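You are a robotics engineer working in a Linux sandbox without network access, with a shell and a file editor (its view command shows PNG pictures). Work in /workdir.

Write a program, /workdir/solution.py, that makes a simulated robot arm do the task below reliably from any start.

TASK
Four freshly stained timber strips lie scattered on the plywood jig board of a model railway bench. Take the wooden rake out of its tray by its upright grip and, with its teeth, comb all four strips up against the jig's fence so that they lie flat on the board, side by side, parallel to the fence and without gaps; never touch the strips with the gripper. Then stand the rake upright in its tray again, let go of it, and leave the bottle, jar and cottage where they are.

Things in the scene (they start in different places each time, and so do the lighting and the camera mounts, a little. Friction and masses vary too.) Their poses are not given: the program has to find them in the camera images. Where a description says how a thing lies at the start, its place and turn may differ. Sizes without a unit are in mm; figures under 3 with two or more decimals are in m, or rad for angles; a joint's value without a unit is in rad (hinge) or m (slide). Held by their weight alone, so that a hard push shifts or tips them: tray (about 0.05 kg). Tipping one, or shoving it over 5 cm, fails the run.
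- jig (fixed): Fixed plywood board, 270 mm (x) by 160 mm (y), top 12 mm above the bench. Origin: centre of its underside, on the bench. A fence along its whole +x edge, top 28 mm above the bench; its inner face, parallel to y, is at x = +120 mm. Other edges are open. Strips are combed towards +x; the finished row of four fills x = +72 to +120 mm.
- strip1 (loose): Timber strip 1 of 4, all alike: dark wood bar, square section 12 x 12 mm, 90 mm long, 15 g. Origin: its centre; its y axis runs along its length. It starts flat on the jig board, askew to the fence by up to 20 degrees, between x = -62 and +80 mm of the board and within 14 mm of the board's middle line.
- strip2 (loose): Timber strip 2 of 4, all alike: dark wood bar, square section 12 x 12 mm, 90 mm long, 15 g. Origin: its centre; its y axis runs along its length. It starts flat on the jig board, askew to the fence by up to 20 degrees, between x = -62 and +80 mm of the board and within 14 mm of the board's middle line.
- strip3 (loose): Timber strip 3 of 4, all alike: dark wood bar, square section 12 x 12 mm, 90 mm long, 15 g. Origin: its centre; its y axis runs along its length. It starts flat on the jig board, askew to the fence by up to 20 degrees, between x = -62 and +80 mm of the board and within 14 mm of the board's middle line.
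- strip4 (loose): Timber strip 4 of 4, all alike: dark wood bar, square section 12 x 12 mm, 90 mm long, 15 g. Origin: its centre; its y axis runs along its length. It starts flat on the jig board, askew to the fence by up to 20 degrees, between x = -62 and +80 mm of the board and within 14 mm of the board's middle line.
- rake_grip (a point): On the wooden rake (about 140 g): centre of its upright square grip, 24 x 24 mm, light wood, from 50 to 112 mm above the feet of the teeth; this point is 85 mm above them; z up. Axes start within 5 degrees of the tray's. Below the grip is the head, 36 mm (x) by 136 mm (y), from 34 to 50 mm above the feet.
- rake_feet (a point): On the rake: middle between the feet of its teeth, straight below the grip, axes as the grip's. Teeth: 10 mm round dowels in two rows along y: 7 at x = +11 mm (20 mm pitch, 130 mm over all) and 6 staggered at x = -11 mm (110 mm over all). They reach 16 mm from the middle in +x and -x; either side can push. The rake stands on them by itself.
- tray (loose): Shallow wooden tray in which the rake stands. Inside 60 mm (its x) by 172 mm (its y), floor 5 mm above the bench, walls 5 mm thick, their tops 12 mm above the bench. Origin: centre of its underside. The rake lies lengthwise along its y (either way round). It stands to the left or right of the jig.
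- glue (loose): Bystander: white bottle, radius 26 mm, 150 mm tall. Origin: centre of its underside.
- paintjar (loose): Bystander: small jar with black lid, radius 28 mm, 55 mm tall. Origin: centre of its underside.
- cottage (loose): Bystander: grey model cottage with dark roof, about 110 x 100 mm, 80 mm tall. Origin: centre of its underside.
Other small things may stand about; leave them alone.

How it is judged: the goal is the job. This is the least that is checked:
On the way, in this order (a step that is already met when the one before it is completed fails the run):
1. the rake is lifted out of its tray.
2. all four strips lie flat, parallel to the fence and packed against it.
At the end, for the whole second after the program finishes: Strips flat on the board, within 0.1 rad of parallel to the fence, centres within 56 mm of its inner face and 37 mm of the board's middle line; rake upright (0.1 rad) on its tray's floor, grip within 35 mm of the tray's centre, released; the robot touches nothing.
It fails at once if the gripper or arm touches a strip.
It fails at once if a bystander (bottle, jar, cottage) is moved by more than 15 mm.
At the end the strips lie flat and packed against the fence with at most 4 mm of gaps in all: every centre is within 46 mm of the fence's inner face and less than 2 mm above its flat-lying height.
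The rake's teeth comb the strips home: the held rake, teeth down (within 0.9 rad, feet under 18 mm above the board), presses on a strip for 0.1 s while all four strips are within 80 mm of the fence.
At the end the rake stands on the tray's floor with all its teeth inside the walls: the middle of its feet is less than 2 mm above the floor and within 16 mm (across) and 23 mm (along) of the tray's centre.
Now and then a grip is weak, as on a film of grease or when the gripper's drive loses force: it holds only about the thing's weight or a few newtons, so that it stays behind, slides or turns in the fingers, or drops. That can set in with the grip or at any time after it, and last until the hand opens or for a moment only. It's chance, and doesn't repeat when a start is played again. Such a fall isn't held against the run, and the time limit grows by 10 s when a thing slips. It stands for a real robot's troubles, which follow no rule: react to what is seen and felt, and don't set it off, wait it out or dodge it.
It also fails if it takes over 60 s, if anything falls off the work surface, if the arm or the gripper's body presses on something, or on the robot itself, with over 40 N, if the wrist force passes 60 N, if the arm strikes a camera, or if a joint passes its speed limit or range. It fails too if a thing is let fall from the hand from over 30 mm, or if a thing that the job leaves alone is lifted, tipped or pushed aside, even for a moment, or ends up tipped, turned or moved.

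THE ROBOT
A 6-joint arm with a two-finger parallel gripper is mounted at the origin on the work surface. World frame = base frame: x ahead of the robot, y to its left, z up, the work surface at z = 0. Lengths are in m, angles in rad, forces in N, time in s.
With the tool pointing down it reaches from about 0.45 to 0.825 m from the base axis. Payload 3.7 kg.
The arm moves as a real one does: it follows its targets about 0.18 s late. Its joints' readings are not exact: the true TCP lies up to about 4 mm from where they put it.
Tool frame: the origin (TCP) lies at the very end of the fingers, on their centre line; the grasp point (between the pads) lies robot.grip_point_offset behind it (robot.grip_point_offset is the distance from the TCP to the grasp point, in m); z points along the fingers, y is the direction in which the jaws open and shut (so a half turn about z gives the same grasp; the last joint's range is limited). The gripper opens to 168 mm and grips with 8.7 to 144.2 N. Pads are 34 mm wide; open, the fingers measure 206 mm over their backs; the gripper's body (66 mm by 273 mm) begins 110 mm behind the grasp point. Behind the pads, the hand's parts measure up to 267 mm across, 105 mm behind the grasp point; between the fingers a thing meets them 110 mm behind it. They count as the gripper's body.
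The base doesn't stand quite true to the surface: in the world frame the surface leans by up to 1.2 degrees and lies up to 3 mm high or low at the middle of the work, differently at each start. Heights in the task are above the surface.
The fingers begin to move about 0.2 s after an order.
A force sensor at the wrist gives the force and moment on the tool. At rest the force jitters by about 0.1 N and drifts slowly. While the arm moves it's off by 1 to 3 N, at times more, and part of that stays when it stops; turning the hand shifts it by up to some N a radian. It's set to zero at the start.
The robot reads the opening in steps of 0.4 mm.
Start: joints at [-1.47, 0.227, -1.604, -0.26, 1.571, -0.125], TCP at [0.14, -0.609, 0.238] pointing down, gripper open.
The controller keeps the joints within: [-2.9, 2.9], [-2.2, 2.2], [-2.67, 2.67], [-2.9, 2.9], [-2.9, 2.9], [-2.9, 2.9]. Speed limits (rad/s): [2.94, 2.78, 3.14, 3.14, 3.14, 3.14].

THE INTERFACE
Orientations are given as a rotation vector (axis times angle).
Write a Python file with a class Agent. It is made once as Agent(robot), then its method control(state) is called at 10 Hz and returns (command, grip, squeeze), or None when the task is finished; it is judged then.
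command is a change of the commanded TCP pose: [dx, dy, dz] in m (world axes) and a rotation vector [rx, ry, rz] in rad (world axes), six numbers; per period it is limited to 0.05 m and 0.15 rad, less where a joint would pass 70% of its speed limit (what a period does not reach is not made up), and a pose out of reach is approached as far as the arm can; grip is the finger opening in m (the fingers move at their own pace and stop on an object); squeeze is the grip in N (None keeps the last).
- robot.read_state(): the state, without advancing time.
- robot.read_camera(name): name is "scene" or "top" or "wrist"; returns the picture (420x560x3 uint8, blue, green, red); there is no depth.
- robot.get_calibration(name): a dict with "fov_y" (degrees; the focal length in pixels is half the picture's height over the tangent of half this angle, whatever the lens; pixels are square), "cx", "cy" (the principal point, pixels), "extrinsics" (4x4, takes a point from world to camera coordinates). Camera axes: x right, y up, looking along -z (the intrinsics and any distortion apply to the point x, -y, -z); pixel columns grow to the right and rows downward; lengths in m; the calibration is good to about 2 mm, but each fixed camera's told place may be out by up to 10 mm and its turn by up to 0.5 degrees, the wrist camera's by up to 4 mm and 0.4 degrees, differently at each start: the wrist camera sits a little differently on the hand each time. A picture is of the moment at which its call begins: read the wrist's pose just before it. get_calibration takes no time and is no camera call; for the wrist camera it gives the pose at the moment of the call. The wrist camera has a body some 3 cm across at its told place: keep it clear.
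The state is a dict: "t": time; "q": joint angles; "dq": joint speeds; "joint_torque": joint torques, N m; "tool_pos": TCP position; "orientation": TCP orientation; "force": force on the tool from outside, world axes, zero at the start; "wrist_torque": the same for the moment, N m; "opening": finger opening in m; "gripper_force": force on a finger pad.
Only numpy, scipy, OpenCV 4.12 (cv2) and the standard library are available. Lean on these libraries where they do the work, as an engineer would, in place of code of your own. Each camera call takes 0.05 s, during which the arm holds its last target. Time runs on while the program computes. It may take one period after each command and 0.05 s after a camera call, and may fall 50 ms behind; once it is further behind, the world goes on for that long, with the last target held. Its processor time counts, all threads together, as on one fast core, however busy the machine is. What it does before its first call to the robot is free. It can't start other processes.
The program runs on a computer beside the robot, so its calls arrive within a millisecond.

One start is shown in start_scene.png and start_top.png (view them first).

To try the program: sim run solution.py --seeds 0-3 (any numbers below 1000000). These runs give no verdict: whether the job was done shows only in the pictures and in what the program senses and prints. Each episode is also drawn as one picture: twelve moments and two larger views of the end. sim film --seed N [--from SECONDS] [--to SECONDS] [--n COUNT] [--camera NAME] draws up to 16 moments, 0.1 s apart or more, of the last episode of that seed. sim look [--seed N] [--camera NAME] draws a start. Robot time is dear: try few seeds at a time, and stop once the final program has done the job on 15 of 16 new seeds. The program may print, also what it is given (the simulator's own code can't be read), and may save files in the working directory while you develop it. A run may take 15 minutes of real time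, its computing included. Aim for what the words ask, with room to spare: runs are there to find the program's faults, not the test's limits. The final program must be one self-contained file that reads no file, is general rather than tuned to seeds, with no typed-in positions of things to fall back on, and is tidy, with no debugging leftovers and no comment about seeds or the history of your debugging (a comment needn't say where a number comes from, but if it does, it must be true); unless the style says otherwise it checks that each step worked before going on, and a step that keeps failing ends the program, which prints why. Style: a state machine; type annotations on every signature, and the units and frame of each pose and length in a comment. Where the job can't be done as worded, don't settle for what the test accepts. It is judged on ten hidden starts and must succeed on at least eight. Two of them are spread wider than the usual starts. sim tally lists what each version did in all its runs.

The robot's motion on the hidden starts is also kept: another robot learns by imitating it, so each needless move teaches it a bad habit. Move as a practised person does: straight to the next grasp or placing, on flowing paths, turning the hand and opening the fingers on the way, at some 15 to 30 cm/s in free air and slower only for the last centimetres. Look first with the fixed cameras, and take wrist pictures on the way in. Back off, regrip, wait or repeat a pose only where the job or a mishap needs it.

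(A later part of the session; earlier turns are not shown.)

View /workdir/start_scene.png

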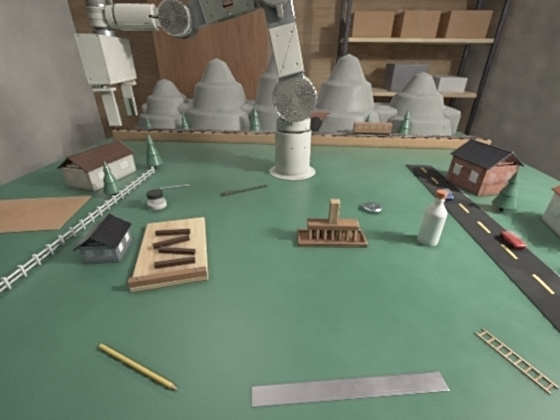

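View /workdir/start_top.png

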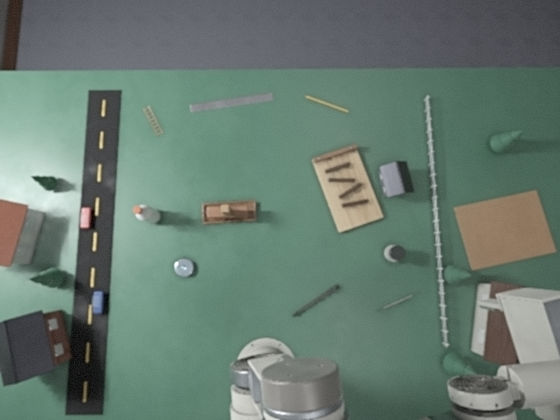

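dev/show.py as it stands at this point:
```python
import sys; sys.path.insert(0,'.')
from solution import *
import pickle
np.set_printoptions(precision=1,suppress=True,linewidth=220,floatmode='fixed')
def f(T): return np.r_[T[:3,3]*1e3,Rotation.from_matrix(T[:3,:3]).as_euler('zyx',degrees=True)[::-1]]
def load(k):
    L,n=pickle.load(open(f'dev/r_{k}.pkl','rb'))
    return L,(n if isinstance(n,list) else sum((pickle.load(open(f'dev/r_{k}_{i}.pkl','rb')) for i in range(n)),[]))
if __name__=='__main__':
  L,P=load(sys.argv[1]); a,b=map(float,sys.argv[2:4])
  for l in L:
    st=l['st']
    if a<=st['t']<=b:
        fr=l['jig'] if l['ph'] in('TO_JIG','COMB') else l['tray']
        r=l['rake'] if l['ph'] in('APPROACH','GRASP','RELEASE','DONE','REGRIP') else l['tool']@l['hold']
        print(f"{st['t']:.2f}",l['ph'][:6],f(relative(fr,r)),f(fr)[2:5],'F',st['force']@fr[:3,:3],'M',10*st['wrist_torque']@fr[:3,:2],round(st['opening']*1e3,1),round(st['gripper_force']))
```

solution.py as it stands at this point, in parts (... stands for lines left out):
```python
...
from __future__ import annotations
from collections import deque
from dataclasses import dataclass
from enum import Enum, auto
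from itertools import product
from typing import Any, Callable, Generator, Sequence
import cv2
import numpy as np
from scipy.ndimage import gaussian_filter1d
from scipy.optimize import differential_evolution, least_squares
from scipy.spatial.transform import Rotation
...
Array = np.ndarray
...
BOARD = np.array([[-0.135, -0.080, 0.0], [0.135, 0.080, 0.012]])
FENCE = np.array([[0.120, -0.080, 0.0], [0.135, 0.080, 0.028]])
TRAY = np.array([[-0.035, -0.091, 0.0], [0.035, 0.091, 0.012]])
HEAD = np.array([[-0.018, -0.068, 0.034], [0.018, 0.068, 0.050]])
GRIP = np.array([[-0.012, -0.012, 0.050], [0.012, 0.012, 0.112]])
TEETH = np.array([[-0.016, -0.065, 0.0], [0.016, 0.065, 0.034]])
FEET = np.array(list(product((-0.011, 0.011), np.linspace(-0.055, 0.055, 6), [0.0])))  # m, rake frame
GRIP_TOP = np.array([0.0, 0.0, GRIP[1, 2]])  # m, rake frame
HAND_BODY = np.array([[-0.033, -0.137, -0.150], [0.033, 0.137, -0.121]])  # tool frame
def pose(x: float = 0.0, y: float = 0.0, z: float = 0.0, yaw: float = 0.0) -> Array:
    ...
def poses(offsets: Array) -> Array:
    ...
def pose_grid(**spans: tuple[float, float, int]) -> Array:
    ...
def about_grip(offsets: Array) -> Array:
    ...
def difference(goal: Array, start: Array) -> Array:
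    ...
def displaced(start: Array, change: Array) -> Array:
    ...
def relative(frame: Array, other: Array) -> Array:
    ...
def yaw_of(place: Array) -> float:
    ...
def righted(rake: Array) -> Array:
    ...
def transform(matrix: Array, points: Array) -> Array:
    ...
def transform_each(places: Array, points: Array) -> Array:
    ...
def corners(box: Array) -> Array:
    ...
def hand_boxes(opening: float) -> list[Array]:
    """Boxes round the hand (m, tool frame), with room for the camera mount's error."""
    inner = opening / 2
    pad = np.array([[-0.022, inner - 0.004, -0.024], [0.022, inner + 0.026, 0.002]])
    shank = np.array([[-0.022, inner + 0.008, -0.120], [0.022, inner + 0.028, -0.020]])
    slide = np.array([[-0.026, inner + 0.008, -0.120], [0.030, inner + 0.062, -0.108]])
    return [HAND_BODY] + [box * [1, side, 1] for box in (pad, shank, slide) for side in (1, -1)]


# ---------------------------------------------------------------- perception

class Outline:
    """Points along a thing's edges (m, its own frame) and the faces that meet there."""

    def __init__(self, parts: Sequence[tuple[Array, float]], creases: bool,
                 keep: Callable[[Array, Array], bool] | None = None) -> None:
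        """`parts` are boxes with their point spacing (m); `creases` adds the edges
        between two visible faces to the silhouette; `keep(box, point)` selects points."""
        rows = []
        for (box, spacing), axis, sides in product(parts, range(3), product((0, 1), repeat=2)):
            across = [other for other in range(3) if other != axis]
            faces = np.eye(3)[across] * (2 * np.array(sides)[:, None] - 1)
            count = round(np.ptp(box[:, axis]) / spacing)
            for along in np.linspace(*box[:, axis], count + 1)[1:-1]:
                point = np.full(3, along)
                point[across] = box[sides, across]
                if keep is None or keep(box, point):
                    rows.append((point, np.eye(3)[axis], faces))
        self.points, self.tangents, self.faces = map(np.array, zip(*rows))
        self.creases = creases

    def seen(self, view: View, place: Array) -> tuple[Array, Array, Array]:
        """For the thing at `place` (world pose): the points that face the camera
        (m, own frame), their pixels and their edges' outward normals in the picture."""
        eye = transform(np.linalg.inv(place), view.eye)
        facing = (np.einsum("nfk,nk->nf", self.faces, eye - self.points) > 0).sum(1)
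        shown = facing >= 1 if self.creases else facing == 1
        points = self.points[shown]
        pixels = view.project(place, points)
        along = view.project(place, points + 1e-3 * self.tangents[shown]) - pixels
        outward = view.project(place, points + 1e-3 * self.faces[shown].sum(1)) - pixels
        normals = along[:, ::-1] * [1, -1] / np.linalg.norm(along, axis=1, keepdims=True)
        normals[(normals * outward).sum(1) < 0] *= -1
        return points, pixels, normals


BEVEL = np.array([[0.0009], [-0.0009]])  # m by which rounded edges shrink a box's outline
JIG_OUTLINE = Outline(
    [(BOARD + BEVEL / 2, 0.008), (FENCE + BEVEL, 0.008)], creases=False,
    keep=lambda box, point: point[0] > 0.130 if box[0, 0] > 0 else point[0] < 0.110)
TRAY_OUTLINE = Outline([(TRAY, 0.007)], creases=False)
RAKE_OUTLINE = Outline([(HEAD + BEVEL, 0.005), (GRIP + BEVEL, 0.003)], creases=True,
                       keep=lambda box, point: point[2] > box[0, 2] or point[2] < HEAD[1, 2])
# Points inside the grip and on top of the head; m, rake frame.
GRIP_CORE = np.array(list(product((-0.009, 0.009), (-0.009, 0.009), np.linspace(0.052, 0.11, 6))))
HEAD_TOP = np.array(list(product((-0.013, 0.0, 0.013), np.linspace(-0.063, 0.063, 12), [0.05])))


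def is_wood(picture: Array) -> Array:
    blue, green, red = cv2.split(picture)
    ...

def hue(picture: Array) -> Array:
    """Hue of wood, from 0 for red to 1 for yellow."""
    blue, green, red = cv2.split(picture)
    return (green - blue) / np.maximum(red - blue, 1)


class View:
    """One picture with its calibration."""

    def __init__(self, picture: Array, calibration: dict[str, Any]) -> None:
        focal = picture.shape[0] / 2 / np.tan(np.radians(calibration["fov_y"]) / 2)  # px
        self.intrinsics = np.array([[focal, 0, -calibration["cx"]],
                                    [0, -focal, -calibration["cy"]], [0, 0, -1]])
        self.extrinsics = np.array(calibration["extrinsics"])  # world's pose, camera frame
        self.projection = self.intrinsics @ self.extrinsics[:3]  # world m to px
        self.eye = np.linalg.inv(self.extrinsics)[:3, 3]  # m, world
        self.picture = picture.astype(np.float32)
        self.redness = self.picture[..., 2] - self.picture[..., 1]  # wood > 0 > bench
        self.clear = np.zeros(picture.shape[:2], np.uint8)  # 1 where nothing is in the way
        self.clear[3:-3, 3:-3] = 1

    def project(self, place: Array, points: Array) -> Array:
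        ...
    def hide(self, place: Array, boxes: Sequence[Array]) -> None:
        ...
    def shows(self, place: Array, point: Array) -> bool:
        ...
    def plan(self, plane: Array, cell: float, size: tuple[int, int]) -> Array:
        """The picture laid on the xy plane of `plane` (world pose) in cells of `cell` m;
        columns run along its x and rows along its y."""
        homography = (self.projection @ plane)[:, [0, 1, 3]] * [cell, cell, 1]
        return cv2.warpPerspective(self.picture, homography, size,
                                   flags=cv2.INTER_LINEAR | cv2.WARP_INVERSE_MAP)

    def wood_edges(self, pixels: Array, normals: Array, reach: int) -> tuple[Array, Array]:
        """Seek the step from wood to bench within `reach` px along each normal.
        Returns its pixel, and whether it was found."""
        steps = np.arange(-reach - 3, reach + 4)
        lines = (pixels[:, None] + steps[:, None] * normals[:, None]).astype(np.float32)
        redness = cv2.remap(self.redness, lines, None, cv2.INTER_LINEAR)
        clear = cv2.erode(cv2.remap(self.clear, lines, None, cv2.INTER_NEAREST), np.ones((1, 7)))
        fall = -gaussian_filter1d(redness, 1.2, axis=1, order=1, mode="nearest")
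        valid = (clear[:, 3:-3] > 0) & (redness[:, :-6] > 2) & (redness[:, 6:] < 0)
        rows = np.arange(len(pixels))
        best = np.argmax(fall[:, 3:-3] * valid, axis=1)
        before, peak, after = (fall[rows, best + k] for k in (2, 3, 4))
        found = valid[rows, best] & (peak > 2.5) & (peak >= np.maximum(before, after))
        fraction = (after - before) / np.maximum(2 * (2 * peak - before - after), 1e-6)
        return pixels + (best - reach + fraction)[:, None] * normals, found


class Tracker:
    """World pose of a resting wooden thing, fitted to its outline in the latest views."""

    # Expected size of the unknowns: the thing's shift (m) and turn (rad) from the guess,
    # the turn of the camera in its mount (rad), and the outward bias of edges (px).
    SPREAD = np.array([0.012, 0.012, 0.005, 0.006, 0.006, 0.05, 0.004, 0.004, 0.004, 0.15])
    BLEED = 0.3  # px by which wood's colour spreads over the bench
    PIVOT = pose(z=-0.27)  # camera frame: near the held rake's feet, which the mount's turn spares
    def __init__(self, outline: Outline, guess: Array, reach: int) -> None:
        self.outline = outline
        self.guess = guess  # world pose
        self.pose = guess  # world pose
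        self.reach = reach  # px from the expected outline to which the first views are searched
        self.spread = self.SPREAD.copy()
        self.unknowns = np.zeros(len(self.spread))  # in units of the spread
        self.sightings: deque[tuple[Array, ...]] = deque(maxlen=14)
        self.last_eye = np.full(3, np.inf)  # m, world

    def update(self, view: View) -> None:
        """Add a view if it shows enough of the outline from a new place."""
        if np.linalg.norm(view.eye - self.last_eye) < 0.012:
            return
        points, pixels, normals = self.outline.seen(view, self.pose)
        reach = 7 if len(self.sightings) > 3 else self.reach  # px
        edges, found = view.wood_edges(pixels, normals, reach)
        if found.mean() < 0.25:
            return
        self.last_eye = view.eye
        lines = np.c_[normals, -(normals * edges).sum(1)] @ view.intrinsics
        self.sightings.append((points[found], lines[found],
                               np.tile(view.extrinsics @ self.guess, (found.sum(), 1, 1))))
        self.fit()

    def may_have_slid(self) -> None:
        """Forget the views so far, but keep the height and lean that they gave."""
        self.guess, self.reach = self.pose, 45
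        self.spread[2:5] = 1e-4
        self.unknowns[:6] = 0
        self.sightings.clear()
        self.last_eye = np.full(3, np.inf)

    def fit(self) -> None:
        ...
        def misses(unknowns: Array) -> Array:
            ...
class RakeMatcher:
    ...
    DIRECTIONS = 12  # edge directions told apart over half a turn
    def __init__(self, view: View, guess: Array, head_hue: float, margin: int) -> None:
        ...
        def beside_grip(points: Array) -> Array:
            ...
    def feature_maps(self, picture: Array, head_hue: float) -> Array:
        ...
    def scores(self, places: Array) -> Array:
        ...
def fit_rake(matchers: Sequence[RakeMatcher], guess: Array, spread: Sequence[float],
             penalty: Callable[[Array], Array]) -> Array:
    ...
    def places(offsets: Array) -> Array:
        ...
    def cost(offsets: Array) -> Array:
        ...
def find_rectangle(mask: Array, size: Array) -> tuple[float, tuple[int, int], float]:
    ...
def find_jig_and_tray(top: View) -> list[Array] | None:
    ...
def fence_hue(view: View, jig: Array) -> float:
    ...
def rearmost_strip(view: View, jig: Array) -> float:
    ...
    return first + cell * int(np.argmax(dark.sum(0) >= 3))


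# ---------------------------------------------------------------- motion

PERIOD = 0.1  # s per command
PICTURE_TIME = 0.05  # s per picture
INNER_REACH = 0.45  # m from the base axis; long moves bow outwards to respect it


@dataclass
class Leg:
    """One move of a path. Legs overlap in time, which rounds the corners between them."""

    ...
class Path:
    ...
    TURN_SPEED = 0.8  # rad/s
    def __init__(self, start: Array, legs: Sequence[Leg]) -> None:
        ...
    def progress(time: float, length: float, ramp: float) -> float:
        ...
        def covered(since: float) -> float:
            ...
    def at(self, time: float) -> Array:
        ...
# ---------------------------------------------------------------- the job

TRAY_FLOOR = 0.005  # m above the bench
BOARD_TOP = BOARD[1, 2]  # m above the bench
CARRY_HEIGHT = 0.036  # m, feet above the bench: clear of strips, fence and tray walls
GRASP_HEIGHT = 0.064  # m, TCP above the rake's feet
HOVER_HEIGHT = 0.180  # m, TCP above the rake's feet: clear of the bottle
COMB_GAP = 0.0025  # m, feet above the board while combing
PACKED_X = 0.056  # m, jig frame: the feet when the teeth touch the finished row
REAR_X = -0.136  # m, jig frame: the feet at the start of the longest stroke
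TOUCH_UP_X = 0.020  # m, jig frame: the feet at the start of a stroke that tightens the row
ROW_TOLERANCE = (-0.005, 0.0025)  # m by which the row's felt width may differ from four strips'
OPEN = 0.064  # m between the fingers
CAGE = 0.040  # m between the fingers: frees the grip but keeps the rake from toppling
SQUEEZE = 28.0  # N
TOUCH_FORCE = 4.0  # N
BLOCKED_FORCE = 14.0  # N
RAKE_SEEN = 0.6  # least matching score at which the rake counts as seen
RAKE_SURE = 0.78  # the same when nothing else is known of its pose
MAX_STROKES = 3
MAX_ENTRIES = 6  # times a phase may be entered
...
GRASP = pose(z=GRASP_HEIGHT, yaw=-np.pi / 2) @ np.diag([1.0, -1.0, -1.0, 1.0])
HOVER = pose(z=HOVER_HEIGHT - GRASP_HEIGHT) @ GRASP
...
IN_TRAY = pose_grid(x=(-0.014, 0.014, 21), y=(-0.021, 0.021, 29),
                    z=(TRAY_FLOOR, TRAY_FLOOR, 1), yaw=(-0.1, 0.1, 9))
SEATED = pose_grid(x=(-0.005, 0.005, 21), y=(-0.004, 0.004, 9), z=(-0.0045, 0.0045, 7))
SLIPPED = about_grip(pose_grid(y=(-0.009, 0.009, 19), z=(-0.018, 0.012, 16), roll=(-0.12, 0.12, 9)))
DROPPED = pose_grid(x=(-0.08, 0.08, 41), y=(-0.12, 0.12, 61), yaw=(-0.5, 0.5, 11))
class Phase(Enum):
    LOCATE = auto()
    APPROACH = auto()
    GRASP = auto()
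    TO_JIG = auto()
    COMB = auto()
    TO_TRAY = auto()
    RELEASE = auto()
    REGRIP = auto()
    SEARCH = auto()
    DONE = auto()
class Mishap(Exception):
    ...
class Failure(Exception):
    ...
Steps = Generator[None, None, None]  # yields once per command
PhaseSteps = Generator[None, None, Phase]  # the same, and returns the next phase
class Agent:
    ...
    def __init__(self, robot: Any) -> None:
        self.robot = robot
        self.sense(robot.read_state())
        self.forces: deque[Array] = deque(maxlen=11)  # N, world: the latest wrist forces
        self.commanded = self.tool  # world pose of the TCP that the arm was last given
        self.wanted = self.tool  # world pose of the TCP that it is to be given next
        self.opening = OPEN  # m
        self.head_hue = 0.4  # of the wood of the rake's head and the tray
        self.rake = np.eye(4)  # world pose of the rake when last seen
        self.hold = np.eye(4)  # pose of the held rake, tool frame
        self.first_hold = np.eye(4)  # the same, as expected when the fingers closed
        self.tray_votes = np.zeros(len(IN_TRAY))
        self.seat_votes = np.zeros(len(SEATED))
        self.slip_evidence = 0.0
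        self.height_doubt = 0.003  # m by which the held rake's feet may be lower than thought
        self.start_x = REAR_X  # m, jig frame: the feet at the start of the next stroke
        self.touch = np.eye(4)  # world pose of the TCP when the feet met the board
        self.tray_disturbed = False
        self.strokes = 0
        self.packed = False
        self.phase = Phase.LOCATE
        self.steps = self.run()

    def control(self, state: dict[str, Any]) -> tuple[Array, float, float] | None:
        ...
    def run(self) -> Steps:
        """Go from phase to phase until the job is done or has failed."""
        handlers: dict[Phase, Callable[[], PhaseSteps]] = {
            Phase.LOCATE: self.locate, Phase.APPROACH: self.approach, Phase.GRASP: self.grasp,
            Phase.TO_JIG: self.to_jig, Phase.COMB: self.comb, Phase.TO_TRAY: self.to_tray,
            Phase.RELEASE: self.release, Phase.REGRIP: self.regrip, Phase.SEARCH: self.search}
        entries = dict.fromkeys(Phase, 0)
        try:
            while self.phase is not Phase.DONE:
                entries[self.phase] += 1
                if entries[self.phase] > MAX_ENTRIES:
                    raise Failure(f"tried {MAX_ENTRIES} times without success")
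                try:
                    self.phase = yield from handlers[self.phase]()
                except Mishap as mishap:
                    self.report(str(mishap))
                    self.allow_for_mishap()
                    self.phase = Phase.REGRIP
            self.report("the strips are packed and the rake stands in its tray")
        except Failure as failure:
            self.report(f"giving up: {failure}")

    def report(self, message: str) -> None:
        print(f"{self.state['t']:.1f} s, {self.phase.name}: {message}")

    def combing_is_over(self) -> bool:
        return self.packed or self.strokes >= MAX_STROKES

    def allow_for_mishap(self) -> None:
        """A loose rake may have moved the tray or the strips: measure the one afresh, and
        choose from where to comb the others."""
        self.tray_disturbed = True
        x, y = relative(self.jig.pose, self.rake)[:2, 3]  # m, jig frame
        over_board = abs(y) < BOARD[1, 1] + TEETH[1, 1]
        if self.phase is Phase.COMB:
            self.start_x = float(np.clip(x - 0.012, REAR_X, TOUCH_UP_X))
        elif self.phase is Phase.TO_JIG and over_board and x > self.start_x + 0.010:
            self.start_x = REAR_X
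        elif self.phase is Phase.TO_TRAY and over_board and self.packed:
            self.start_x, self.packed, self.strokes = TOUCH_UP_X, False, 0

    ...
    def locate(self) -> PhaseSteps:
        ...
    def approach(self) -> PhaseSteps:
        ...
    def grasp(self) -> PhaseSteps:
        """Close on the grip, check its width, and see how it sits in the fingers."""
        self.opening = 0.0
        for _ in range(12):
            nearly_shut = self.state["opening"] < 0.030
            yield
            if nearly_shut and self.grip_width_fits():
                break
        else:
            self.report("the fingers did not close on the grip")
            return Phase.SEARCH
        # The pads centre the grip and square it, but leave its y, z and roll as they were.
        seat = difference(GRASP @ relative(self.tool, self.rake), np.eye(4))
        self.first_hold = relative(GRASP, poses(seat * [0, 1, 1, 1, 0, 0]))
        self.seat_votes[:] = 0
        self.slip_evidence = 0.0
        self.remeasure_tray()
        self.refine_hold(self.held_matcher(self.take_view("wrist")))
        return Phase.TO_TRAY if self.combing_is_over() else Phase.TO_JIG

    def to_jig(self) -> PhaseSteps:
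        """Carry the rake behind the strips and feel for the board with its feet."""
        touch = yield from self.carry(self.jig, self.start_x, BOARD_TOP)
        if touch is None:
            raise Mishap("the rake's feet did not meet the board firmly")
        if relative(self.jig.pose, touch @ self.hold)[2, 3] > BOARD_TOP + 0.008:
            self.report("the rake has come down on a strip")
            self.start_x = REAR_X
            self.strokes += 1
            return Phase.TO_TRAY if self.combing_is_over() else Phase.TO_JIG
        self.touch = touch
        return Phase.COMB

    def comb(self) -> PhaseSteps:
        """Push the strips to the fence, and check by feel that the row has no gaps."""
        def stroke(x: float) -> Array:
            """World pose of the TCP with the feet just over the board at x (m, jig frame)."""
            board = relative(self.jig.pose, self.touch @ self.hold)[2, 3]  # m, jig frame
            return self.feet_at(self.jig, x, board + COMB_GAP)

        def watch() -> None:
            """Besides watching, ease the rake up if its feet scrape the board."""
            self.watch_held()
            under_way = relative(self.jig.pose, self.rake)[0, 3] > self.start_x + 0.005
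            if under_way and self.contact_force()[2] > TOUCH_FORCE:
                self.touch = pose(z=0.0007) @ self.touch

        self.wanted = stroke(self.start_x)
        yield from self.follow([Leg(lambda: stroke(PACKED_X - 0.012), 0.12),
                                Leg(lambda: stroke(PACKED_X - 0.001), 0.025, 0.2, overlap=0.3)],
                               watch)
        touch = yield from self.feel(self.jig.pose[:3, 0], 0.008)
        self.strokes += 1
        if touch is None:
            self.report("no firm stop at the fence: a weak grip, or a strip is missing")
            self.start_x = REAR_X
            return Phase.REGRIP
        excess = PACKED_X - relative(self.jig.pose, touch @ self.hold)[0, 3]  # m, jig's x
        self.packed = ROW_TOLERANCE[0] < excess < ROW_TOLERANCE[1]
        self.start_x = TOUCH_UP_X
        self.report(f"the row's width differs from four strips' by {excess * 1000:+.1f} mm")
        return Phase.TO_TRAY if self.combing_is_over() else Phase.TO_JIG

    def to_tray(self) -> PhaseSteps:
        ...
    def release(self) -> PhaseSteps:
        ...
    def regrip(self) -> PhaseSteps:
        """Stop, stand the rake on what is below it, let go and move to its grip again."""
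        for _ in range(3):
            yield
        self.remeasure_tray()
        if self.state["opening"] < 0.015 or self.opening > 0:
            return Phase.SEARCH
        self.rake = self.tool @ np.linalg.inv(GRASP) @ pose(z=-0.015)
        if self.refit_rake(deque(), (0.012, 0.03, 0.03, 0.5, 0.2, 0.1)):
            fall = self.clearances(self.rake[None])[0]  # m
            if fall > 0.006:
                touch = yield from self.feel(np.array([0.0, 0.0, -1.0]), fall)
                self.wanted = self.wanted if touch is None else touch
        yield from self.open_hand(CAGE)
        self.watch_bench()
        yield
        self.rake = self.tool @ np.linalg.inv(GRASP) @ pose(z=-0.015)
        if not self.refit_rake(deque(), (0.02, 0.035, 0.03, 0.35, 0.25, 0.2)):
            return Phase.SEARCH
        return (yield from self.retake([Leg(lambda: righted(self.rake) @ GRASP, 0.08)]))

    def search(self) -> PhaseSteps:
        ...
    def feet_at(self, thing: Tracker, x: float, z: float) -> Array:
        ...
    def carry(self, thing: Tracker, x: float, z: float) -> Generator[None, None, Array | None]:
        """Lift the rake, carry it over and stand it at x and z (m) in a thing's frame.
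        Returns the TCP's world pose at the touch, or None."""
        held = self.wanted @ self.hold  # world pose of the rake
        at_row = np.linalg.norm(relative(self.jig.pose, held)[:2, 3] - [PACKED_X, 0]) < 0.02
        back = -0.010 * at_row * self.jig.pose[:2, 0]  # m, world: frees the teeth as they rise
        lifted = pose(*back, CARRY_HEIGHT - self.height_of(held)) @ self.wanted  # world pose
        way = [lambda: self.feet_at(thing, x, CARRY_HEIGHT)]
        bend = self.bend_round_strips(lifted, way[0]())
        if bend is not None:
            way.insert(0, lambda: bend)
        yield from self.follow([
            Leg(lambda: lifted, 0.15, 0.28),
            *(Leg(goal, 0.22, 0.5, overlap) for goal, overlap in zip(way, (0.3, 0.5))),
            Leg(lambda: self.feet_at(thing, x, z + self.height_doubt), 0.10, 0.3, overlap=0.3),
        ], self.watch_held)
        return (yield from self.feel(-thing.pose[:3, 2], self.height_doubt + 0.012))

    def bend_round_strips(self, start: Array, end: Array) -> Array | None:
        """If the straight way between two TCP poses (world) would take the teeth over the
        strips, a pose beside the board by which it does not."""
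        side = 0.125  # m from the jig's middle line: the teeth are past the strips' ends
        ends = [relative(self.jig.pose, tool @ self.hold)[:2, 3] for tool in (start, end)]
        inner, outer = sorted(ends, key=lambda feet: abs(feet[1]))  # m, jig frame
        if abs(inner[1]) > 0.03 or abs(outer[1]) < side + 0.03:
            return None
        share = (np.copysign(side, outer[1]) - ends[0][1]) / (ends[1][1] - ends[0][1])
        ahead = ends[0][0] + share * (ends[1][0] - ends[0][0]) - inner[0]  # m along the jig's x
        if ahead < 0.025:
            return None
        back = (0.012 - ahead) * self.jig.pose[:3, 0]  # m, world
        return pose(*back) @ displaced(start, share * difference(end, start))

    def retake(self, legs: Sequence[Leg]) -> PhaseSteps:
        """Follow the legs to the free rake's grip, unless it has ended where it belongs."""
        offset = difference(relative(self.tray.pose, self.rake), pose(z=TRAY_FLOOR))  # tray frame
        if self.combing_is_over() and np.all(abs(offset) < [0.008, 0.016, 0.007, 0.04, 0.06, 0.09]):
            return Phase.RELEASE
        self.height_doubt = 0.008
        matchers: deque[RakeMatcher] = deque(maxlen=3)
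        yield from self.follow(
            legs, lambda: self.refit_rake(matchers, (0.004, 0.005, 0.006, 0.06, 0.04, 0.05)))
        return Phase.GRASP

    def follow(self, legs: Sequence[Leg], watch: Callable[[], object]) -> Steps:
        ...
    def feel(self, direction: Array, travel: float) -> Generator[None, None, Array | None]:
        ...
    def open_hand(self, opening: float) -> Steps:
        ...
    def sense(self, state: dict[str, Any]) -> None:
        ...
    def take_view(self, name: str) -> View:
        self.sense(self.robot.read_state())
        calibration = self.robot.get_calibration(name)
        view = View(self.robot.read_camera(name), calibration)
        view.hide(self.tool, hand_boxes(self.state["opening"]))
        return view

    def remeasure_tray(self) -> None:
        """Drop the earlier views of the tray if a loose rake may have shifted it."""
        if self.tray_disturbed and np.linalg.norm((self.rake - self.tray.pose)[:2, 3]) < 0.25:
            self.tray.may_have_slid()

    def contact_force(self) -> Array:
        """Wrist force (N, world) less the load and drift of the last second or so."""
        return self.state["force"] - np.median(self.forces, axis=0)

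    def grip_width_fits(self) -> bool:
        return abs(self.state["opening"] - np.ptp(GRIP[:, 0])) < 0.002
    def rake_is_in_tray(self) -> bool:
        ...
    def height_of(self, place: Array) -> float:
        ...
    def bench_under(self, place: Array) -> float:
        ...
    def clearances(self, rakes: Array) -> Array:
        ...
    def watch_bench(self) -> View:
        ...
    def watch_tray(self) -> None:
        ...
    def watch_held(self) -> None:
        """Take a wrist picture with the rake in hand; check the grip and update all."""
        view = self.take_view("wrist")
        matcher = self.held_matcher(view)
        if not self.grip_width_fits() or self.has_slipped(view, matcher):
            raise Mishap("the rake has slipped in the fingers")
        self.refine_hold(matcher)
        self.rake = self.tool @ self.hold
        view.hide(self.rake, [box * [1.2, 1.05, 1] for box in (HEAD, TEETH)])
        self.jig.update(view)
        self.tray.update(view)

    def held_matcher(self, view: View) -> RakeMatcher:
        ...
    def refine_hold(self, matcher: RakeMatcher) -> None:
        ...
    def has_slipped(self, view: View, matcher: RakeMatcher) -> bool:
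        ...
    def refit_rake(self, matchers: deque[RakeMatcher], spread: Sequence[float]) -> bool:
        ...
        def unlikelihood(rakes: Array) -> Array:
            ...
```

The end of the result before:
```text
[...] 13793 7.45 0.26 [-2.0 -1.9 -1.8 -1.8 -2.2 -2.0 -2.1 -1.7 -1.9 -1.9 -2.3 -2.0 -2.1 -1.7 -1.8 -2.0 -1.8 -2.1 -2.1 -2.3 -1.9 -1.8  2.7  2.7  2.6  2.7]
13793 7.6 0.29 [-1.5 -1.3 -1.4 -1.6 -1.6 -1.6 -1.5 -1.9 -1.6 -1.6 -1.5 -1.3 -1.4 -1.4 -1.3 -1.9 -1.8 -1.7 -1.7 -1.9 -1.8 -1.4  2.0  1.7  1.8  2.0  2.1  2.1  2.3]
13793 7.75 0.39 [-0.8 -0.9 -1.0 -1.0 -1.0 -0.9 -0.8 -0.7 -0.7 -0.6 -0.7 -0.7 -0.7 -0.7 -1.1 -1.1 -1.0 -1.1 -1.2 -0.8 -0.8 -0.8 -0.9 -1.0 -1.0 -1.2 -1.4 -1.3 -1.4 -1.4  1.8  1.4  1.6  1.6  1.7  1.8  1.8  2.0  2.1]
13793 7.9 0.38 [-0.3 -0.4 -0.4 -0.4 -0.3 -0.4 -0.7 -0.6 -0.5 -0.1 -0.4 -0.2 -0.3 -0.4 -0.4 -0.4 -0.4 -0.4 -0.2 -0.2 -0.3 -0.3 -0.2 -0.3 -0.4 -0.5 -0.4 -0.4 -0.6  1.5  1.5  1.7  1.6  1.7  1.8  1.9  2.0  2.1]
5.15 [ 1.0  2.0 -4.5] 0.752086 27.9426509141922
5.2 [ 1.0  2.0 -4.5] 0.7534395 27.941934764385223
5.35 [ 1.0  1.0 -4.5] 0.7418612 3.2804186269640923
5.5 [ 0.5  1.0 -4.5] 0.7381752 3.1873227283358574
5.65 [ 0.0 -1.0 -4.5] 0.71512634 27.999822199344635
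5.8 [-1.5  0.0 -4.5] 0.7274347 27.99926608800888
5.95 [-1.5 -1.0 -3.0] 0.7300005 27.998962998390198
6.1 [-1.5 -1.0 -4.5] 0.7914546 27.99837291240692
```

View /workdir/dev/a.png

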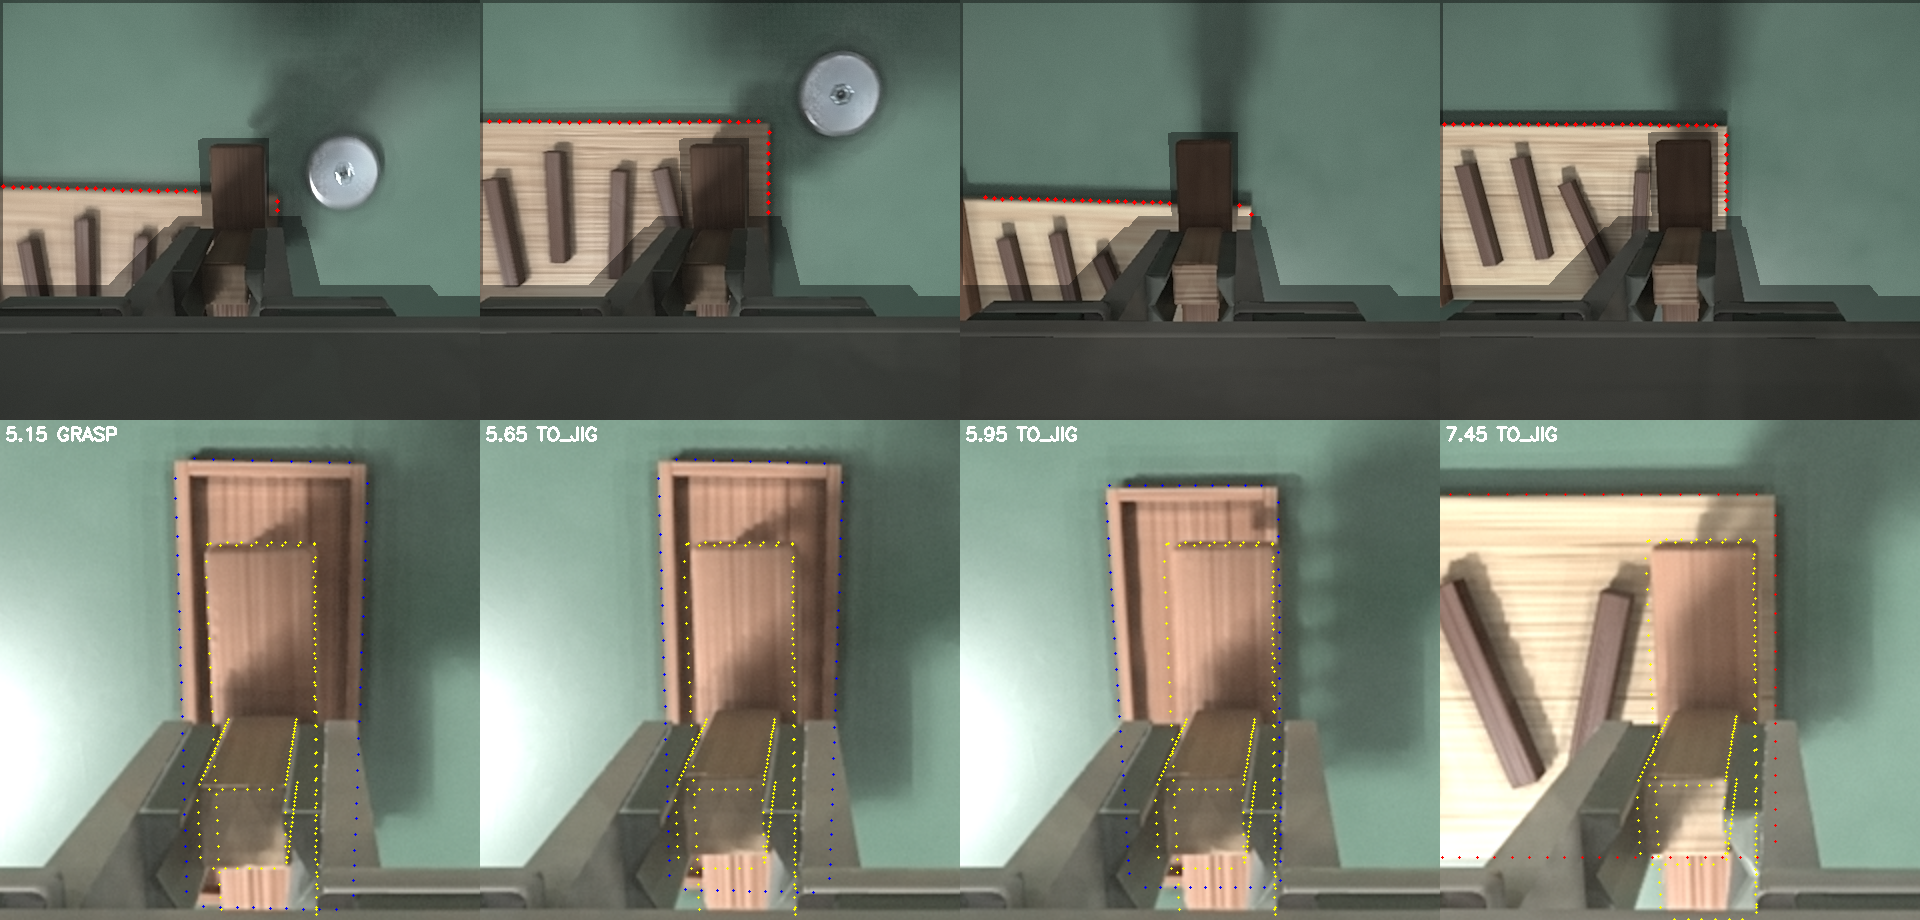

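```bash
cd /workdir; cat > dev/t11.py <<'E'
from show import *
KS=[399179,13793,217420,22266,316978,77831,5228,20996,117490,220830,15209,337648,78733,159073,349269,174053]
ims=[]
for k in KS:
  L,P=load(k); J=[l for l in L if l['ph']=='COMB'][-1]['jig']; T=[l for l in L if l['ph']=='GRASP'][0]['tray']; o=[]
  for X,pt,ph,row in((J,[0,-.08,.006],None,200),(T,[-.02,-.091,.006],'APPROACH',215)):
    c=[]
    for p in P:
      if p['n']!='wrist' or (ph and p['ph']!=ph): continue
      q=View(p['im'][:,:4],p['cal']).project(X,np.array(pt))
      if 30<q[0]<(190 if not ph else 330): c.append((abs(q[1]-row),q.astype(int),p))
    _,q,p=min(c,key=lambda a:a[0]); im=p['im'][q[1]-14:q[1]+14,q[0]-12:q[0]+12]; g=im.astype(float)
    o+=[im,cv2.cvtColor(np.clip(100+3*(g[...,2]-g[...,1]),0,255).astype(np.uint8),8)]
  ims.append(cv2.resize(np.hstack(o),None,fx=5,fy=5,interpolation=0))
cv2.imwrite('dev/a.png',np.vstack([np.hstack(ims[i:i+4]) for i in range(0,16,4)]))
E
python3 dev/t11.py
```

View /workdir/dev/a.png

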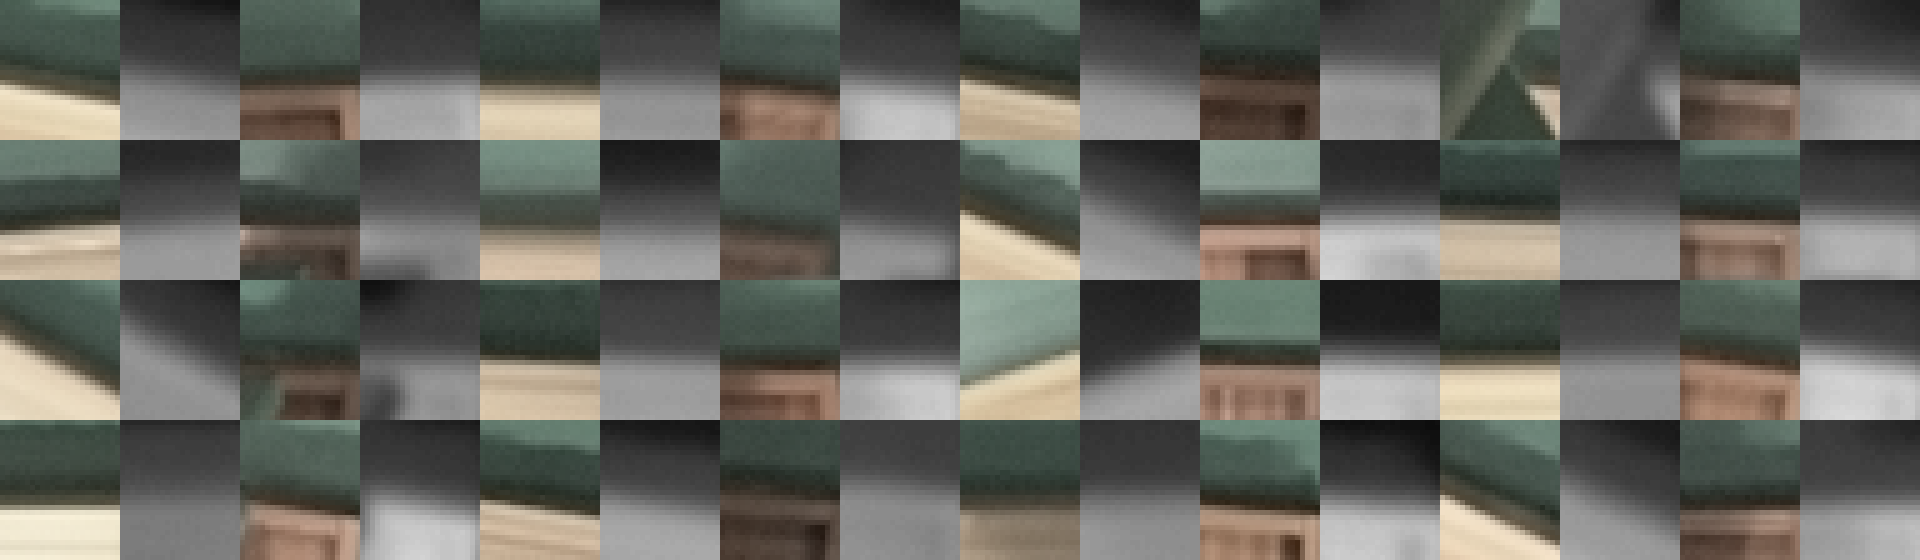

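```bash
cd /workdir; cp solution.py dev/v1.py; python3 - <<'E'
s=open('solution.py').read()
def rep(a,b):
    global s
    assert s.count(a)==1,(s.count(a),a); s=s.replace(a,b)
def span(a,b,new):
    global s
    i=s.index(a); j=s.index(b,i) if b else len(s); s=s[:i]+new+s[j:]
span("    def __init__(self, parts:","        rows = []",'''    def __init__(self, parts: Sequence[tuple[Array, float]],
                 keep: Callable[[Array, Array], bool]) -> None:
        """`parts` are boxes with their point spacing (m); `keep(box, point)` selects points."""
''')
rep("if keep is None or keep(","if keep("); rep("        self.creases = creases\n","")
rep('''        facing = (np.einsum("nfk,nk->nf", self.faces, eye - self.points) > 0).sum(1)
        shown = facing >= 1 if self.creases else facing == 1
''','''        shown = (np.einsum("nfk,nk->nf", self.faces, eye - self.points) > 0).any(1)
''')
span("JIG_OUTLINE = ","# Points inside the grip",'''JIG_OUTLINE = Outline(  # the upper rim of the board, and the fence's outer one
    [(BOARD + BEVEL / 2, 0.008), (FENCE + BEVEL / 2, 0.008)],
    lambda box, point: point[2] == box[1, 2] and (
        point[0] > 0.130 if box[0, 0] > 0 else point[0] < 0.110))
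TRAY_OUTLINE = Outline(  # the upper rim
    [(TRAY + BEVEL / 2, 0.007)], lambda box, point: point[2] == box[1, 2])
RAKE_OUTLINE = Outline(  # all edges but those where the grip joins the head
    [(HEAD + BEVEL, 0.005), (GRIP + BEVEL, 0.003)],
    lambda box, point: point[2] > box[0, 2] or point[2] < HEAD[1, 2])
''')
span("    def wood_edges(","class Tracker",'''    def wood_rims(self, pixels: Array, normals: Array, sides: Array,
                  reach: int) -> tuple[Array, Array]:
        """Seek a wooden thing's upper rim within `reach` px along each outward normal.
        `sides` is the width (px) of the side face seen beyond each rim point.
        Returns the rim's pixels, and whether each was found."""
        steps = np.arange(-reach - 4, reach + 5)  # px
        lines = (pixels[:, None] + steps[:, None] * normals[:, None]).astype(np.float32)
        _, green, red = cv2.split(cv2.remap(self.picture, lines, None, cv2.INTER_LINEAR))
        clear = cv2.erode(cv2.remap(self.clear, lines, None, cv2.INTER_NEAREST), np.ones((1, 7)))
        redness = red - green  # wood > 0 > bench
        valid = ((clear > 0) & (abs(steps) <= reach)
                 & (np.roll(redness, 4, axis=1) > 2) & (np.roll(redness, -4, axis=1) < 0))
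        colour_step, found = steepest_fall(redness, valid, 1.2)
        # A side face blurs the step in colour, but is darker than the top face.
        inwards = colour_step[:, None] - np.arange(len(steps))  # px
        near = (inwards > -2) & (inwards < sides[:, None] + 1)
        shade_step, shaded = steepest_fall(red, near, 0.8)
        sided = sides > 1.5
        offsets = steps[0] + np.where(sided, shade_step, colour_step)  # px
        return pixels + offsets[:, None] * normals, found & (shaded | ~sided)


''')
rep("        self.redness = self.picture[..., 2] - self.picture[..., 1]  # wood > 0 > bench\n","")
rep("class View:",'''def steepest_fall(profiles: Array, valid: Array, blur: float) -> tuple[Array, Array]:
    """Per row, blurred by `blur` px: the valid place (px) where it falls most steeply, and
    whether that is a distinct step."""
    fall = -gaussian_filter1d(profiles, blur, axis=1, order=1, mode="nearest")
    rows = np.arange(len(fall))
    best = 1 + np.argmax((fall * valid)[:, 1:-1], axis=1)
    before, peak, after = (fall[rows, best + k] for k in (-1, 0, 1))
    distinct = valid[rows, best] & (peak > 2.0) & (peak >= np.maximum(before, after))
    fraction = (after - before) / np.maximum(2 * (2 * peak - before - after), 1e-6)
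    return best + fraction * distinct, distinct


class View:''')
rep('''        edges, found = view.wood_edges(pixels, normals, reach)
        if found.mean() < 0.25:''','''        sides = ((view.project(self.pose, points * [1, 1, 0]) - pixels) * normals).sum(1)  # px
        edges, found = view.wood_rims(pixels, normals, sides, reach)
        if found.mean() < 0.13:''')
rep("reach = 7 if len(self.sightings) > 3 else self.reach  # px","reach = self.reach  # px")
open('solution.py','w').write(s)
E
cat > dev/t12.py <<'E'
from show import *
import solution as S
from multiprocessing import Pool
KS=[399179,13793,217420,22266,316978,77831,5228,20996,117490,15209,337648,78733,159073,349269]
ZG=pose_grid(x=(-.004,.004,9),y=(-.005,.005,21),z=(-.012,.008,21))
def one(k):
  L,P=load(k); J=Tracker(JIG_OUTLINE,L[1]['jig'],26); T=Tracker(TRAY_OUTLINE,L[1]['tray'],26); votes=0; ja=None
  c=[l for l in L if l['ph']=='COMB'][0]; g=[p for p in P if p['ph']=='GRASP'][0]; pit=[]
  for p in P:
    if p['n']!='wrist': continue
    if p['ph']=='TO_TRAY': break
    v=View(p['im'],p['cal']); v.hide(p['tool'],hand_boxes(p['st']['opening']))
    if p['ph'] in('COMB','REGRIP') and ja is None: ja=J.pose
    if p['ph']=='TO_JIG' and ja is None: votes=votes+RakeMatcher(v,p['tool']@p['first'],.39,25).scores(p['tool']@p['first']@ZG)
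    if p['ph']=='APPROACH': T.update(v)
    else: v.hide(p['tool']@p['hold'],[b*[1.2,1.05,1] for b in(HEAD,TEETH)])
    if p['ph'] in('APPROACH','TO_JIG','COMB'): J.update(v)
    if p['ph']=='COMB': pit.append(f(J.pose)[4])
  h=f(relative(J.pose,c['touch']))[2]-12   # TCP above feet by touch + final jig
  a=f(relative(ja,c['touch']))[2]-12; t=f(relative(T.pose,g['tool']))[2]-5; i=f(np.linalg.inv(g['first']@ZG[votes.argmax()]))[2]
  return np.r_[k,h,a-h,t-h,i-h,a-t,J.unknowns[9],T.unknowns[9],pit[0],pit[len(pit)//2],pit[-1]]
R=np.array(Pool(4).map(one,KS)); print('key hold arrival-err tray-err inhand-err landing-err bleedJ bleedT pitch x3'); print(R); print(R.mean(0),R.std(0))
E
OMP_NUM_THREADS=1 python3 dev/t12.py
```

```text
key hold arrival-err tray-err inhand-err landing-err bleedJ bleedT pitch x3
[[399179.0     72.4     -4.3     -6.7      1.9      2.5      0.1      1.8      0.4      1.0      0.7]
 [ 13793.0     77.7     -4.3    -15.2    -11.9     10.9     -0.0      0.6     -0.0     -0.1     -0.4]
 [217420.0     66.0      0.3     -2.5      6.1      2.7      2.1      1.3     -0.5     -0.2     -0.4]
 [ 22266.0     64.1     -0.1     -2.2     -0.6      2.1      1.9      0.6      0.8      1.1      0.8]
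 [316978.0     65.1      0.4     -0.7      1.8      1.1      1.9      2.9      0.1      0.1      0.0]
 [ 77831.0     67.2     -1.9     -2.4      3.7      0.5     -0.7      0.7      0.3      0.2      0.0]
 [  5228.0     73.8     -0.7     -8.3      3.4      7.6      2.9      1.9      0.8      0.7      0.5]
 [ 20996.0     67.4      0.0     -2.0     -0.8      2.0      0.7      1.3      0.0      0.2      0.1]
 [117490.0     65.0     -3.4     -1.6      3.2     -1.8      0.2      1.6      0.8     -0.7     -1.2]
 [ 15209.0     64.0     -1.8     -2.6      1.2      0.9      0.1      1.3      0.9      1.2      1.0]
 [337648.0     64.5     -3.2     -2.4     -1.3     -0.9     -0.9      1.3      0.2      0.1     -0.1]
 [ 78733.0     63.9     -2.7     -1.7      1.5     -1.0     -0.4      1.8      1.0      0.7      0.5]
 [159073.0     64.6      2.1     -2.9      5.4      5.0      2.2      1.7     -0.2      0.5      0.2]
 [349269.0     64.3     -2.2     -0.8      4.9     -1.4     -0.6      3.2      1.0      0.6      0.5]]
[152222.4     67.1     -1.6     -3.7      1.3      2.2      0.7      1.6      0.4      0.4      0.2] [139240.9      4.2      1.9      3.8      4.3      3.5      1.2      0.7      0.5      0.5      0.6]
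```

```bash
cd /workdir; python3 - <<'E'
s=open('solution.py').read()
def rep(a,b):
    global s
    assert s.count(a)==1,(s.count(a),a); s=s.replace(a,b)
def span(a,b,new):
    global s
    i=s.index(a); j=s.index(b,i) if b else len(s); s=s[:i]+new+s[j:]
rep("(TRAY + BEVEL / 2, 0.007)","(TRAY, 0.007)")
rep("        reach = self.reach  # px\n",""); rep("sides, reach)\n        if found","sides, self.reach)\n        if found")
rep("        self.last_eye = view.eye\n","        if found.mean() > 0.55:\n            self.reach = min(self.reach, 9)\n        self.last_eye = view.eye\n")
rep("to which the first views are searched","to which a view is searched")
rep('''    def may_have_slid(self) -> None:
        """Forget the views so far, but keep the height and lean that they gave."""
        self.guess, self.reach = self.pose, 45''','''    def may_have_slid(self, reach: int) -> None:
        """Forget the views so far, but keep the height and lean that they gave; the
        thing is then sought within `reach` px."""
        self.guess, self.reach = self.pose, reach''')
span("    def remeasure_tray(","    def contact_force","")
rep("        self.tray_disturbed = False\n","")
span('''    def allow_for_mishap(''',"        x, y = relative(self.jig",'''    def replan_stroke(self) -> None:
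        """Choose where to comb from after a mishap, which may have disturbed the strips."""
''')
rep("self.allow_for_mishap()","self.replan_stroke()")
rep("        self.remeasure_tray()\n        self.refine_hold(","        self.tray.may_have_slid(max(self.tray.reach, 16))\n        self.refine_hold(")
rep("        self.remeasure_tray()\n",'''        if np.linalg.norm((self.rake - self.tray.pose)[:2, 3]) < 0.25:
            self.tray.may_have_slid(45)
''')
rep('''x > self.start_x + 0.010:
            self.start_x = REAR_X''','''x > self.start_x + 0.010:
            self.start_x = max(self.start_x - 0.020, REAR_X)''')
rep('''            self.report("the rake has come down on a strip")
            self.start_x = REAR_X
            self.strokes += 1
            return Phase.TO_TRAY if self.combing_is_over() else Phase.TO_JIG''','''            self.report("the rake touched too high: it has slid down, or stands on a strip")
            self.start_x = max(self.start_x - 0.020, REAR_X)
            self.strokes += 1
            self.wanted = touch
            return Phase.REGRIP''')
rep("> BOARD_TOP + 0.008:","> BOARD_TOP + 0.009:")
rep('''a strip is missing")
            self.start_x = REAR_X''','''a strip is missing")
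            self.start_x = TOUCH_UP_X if self.strokes == 1 else REAR_X
            self.wanted = stroke(PACKED_X - 0.004)''')
rep('''        return pose(*back) @ displaced(start, share * difference(end, start))''','''        bend = pose(*back) @ displaced(start, share * difference(end, start))  # world pose
        radii = [np.linalg.norm(tool[:2, 3]) for tool in (start, end, bend)]  # m from the base axis
        bend[:2, 3] *= max(min(INNER_REACH, *radii[:2]) / radii[2], 1.0)
        return bend''')
rep("INNER_REACH = 0.45 ","INNER_REACH = 0.43 ")
rep("SQUEEZE = 28.0","SQUEEZE = 25.0")
rep("self.height_doubt = 0.003  # m by which the held rake's feet may be lower than thought","self.feel_from = FEEL_FROM  # m above a surface")
rep("        self.height_doubt = 0.008\n","        self.feel_from = FEEL_FROM_IN_DOUBT\n")
s=s.replace("self.height_doubt","self.feel_from")
rep("COMB_GAP = ","FEEL_FROM = 0.004  # m, feet above a surface when they start to feel for it\nFEEL_FROM_IN_DOUBT = 0.009  # m, the same when the rake may have slid\nCOMB_GAP = ")
rep('''        self.refine_hold(matcher)
''','''        if self.state["gripper_force"] < 0.75 * SQUEEZE:
            self.feel_from = FEEL_FROM_IN_DOUBT
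        self.refine_hold(matcher)
''')
open('solution.py','w').write(s)
E
OMP_NUM_THREADS=1 python3 dev/t12.py
cat > dev/t13.py <<'E'
from show import *
import solution as S
from multiprocessing import Pool
KS=[399179,13793,217420,22266,316978,77831,5228,20996,117490,15209,337648,78733,159073,349269,174053,151391,220830]
A=S.SEATED; B=about_grip(pose_grid(x=(-0.005,0.005,21),y=(-0.004,0.004,9),z=(-0.006,0.006,7),roll=(-.06,.06,5)))
def one(k):
  L,P=load(k); out=[]
  for G in(A,B):
    S.SEATED=G; a=Agent.__new__(Agent); segs=[]
    for p in P:
      if p['n']!='wrist' or p['ph'] not in('GRASP','TO_JIG','COMB','TO_TRAY'): continue
      v=View(p['im'],p['cal']); a.tool=p['tool']; a.first_hold=p['first']
      if not segs: a.head_hue=float(np.median(hue(v.plan(p['tray']@pose(-.028,-.084,.005),.004,(15,15)))))
      m=a.held_matcher(v)
      if p['ph']=='GRASP': a.seat_votes=np.zeros(len(G)); a.slip_evidence=0; segs.append([0])
      else: a.has_slipped(v,m); segs[-1].append(a.slip_evidence*100)
      a.refine_hold(m)
    out.append(' '.join('%.1f/%.1f'%(max(s[:-2]),s[-1]) for s in segs))
  gf=min(l['st']['gripper_force'] for l in L if l['ph'] in('TO_JIG','COMB','TO_TRAY'))
  return k,round(gf),out
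for r in Pool(4).map(one,KS): print(*r)
E
OMP_NUM_THREADS=1 python3 dev/t13.py
```

```text
key hold arrival-err tray-err inhand-err landing-err bleedJ bleedT pitch x3
[[399179.0     72.4     -4.3     -5.8      1.9      1.6      0.1     -0.9      0.4      1.0      0.7]
 [ 13793.0     77.7     -4.3    -13.5    -11.9      9.2     -0.0     -1.3     -0.0     -0.1     -0.4]
 [217420.0     66.0      0.3     -0.8      6.1      1.1      2.1     -0.7     -0.5     -0.2     -0.4]
 [ 22266.0     64.1     -0.1     -0.4     -0.6      0.3      1.9     -1.2      0.8      1.1      0.8]
 [316978.0     65.1      0.4      1.2      1.8     -0.8      1.9      1.1      0.1      0.1      0.0]
 [ 77831.0     67.2     -1.9     -1.0      3.7     -0.9     -0.7     -1.4      0.3      0.2      0.0]
 [  5228.0     73.8     -0.7     -7.0      3.4      6.3      2.9     -0.3      0.8      0.7      0.5]
 [ 20996.0     67.4      0.0     -0.6     -0.8      0.6      0.7     -0.8      0.0      0.2      0.1]
 [117490.0     65.0     -3.4      0.5      3.2     -4.0      0.2     -0.1      0.8     -0.7     -1.2]
 [ 15209.0     64.0     -1.8     -1.1      1.2     -0.7      0.1     -0.7      0.9      1.2      1.0]
 [337648.0     64.5     -3.2     -0.8     -1.3     -2.5     -0.9     -0.7      0.2      0.1     -0.1]
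 [ 78733.0     63.9     -2.7      0.0      1.5     -2.8     -0.4     -0.2      1.0      0.7      0.5]
 [159073.0     64.6      2.1     -1.3      5.4      3.4      2.2     -0.3     -0.2      0.5      0.2]
 [349269.0     64.3     -2.2      0.6      4.9     -2.8     -0.6      1.0      1.0      0.6      0.5]]
[152222.4     67.1     -1.6     -2.1      1.3      0.6      0.7     -0.5      0.4      0.4      0.2] [139240.9      4.2      1.9      3.9      4.3      3.5      1.2      0.7      0.5      0.5      0.6]
399179 28 ['0.0/0.0', '1.5/0.0']
13793 17 ['0.0/0.0 0.5/4.1 1.9/4.1 0.0/0.0', '0.0/0.0 0.4/0.0 3.3/5.8 0.0/0.0']
217420 28 ['0.0/0.0', '0.0/0.0']
22266 28 ['0.0/0.0', '0.0/0.0']
316978 28 ['0.0/0.0', '0.0/0.0']
77831 28 ['0.0/0.0', '0.0/0.0']
5228 3 ['1.9/0.0', '14.0/0.0']
20996 28 ['0.0/0.0', '0.0/0.0']
117490 28 ['0.0/0.0', '0.0/0.0']
15209 0 ['4.0/11.3 0.0/0.0', '7.7/18.0 0.0/0.0']
337648 0 ['0.0/3.8 0.0/0.0', '0.0/6.7 0.0/0.0']
78733 45 ['0.0/5.5 0.0/0.0', '0.0/4.4 0.0/0.0']
159073 0 ['0.0/15.1 0.0/0.0', '0.0/14.3 0.0/0.0']
349269 35 ['0.0/10.4 0.0/0.0', '0.0/9.3 0.0/0.0']
174053 28 ['0.0/7.6 0.0/0.0', '0.0/6.5 0.0/0.0']
151391 9 ['0.0/6.8 0.0/0.0', '0.0/7.3 0.0/0.0']
220830 34 ['0.0/7.8 0.0/0.0', '0.0/10.1 0.0/0.0']
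```

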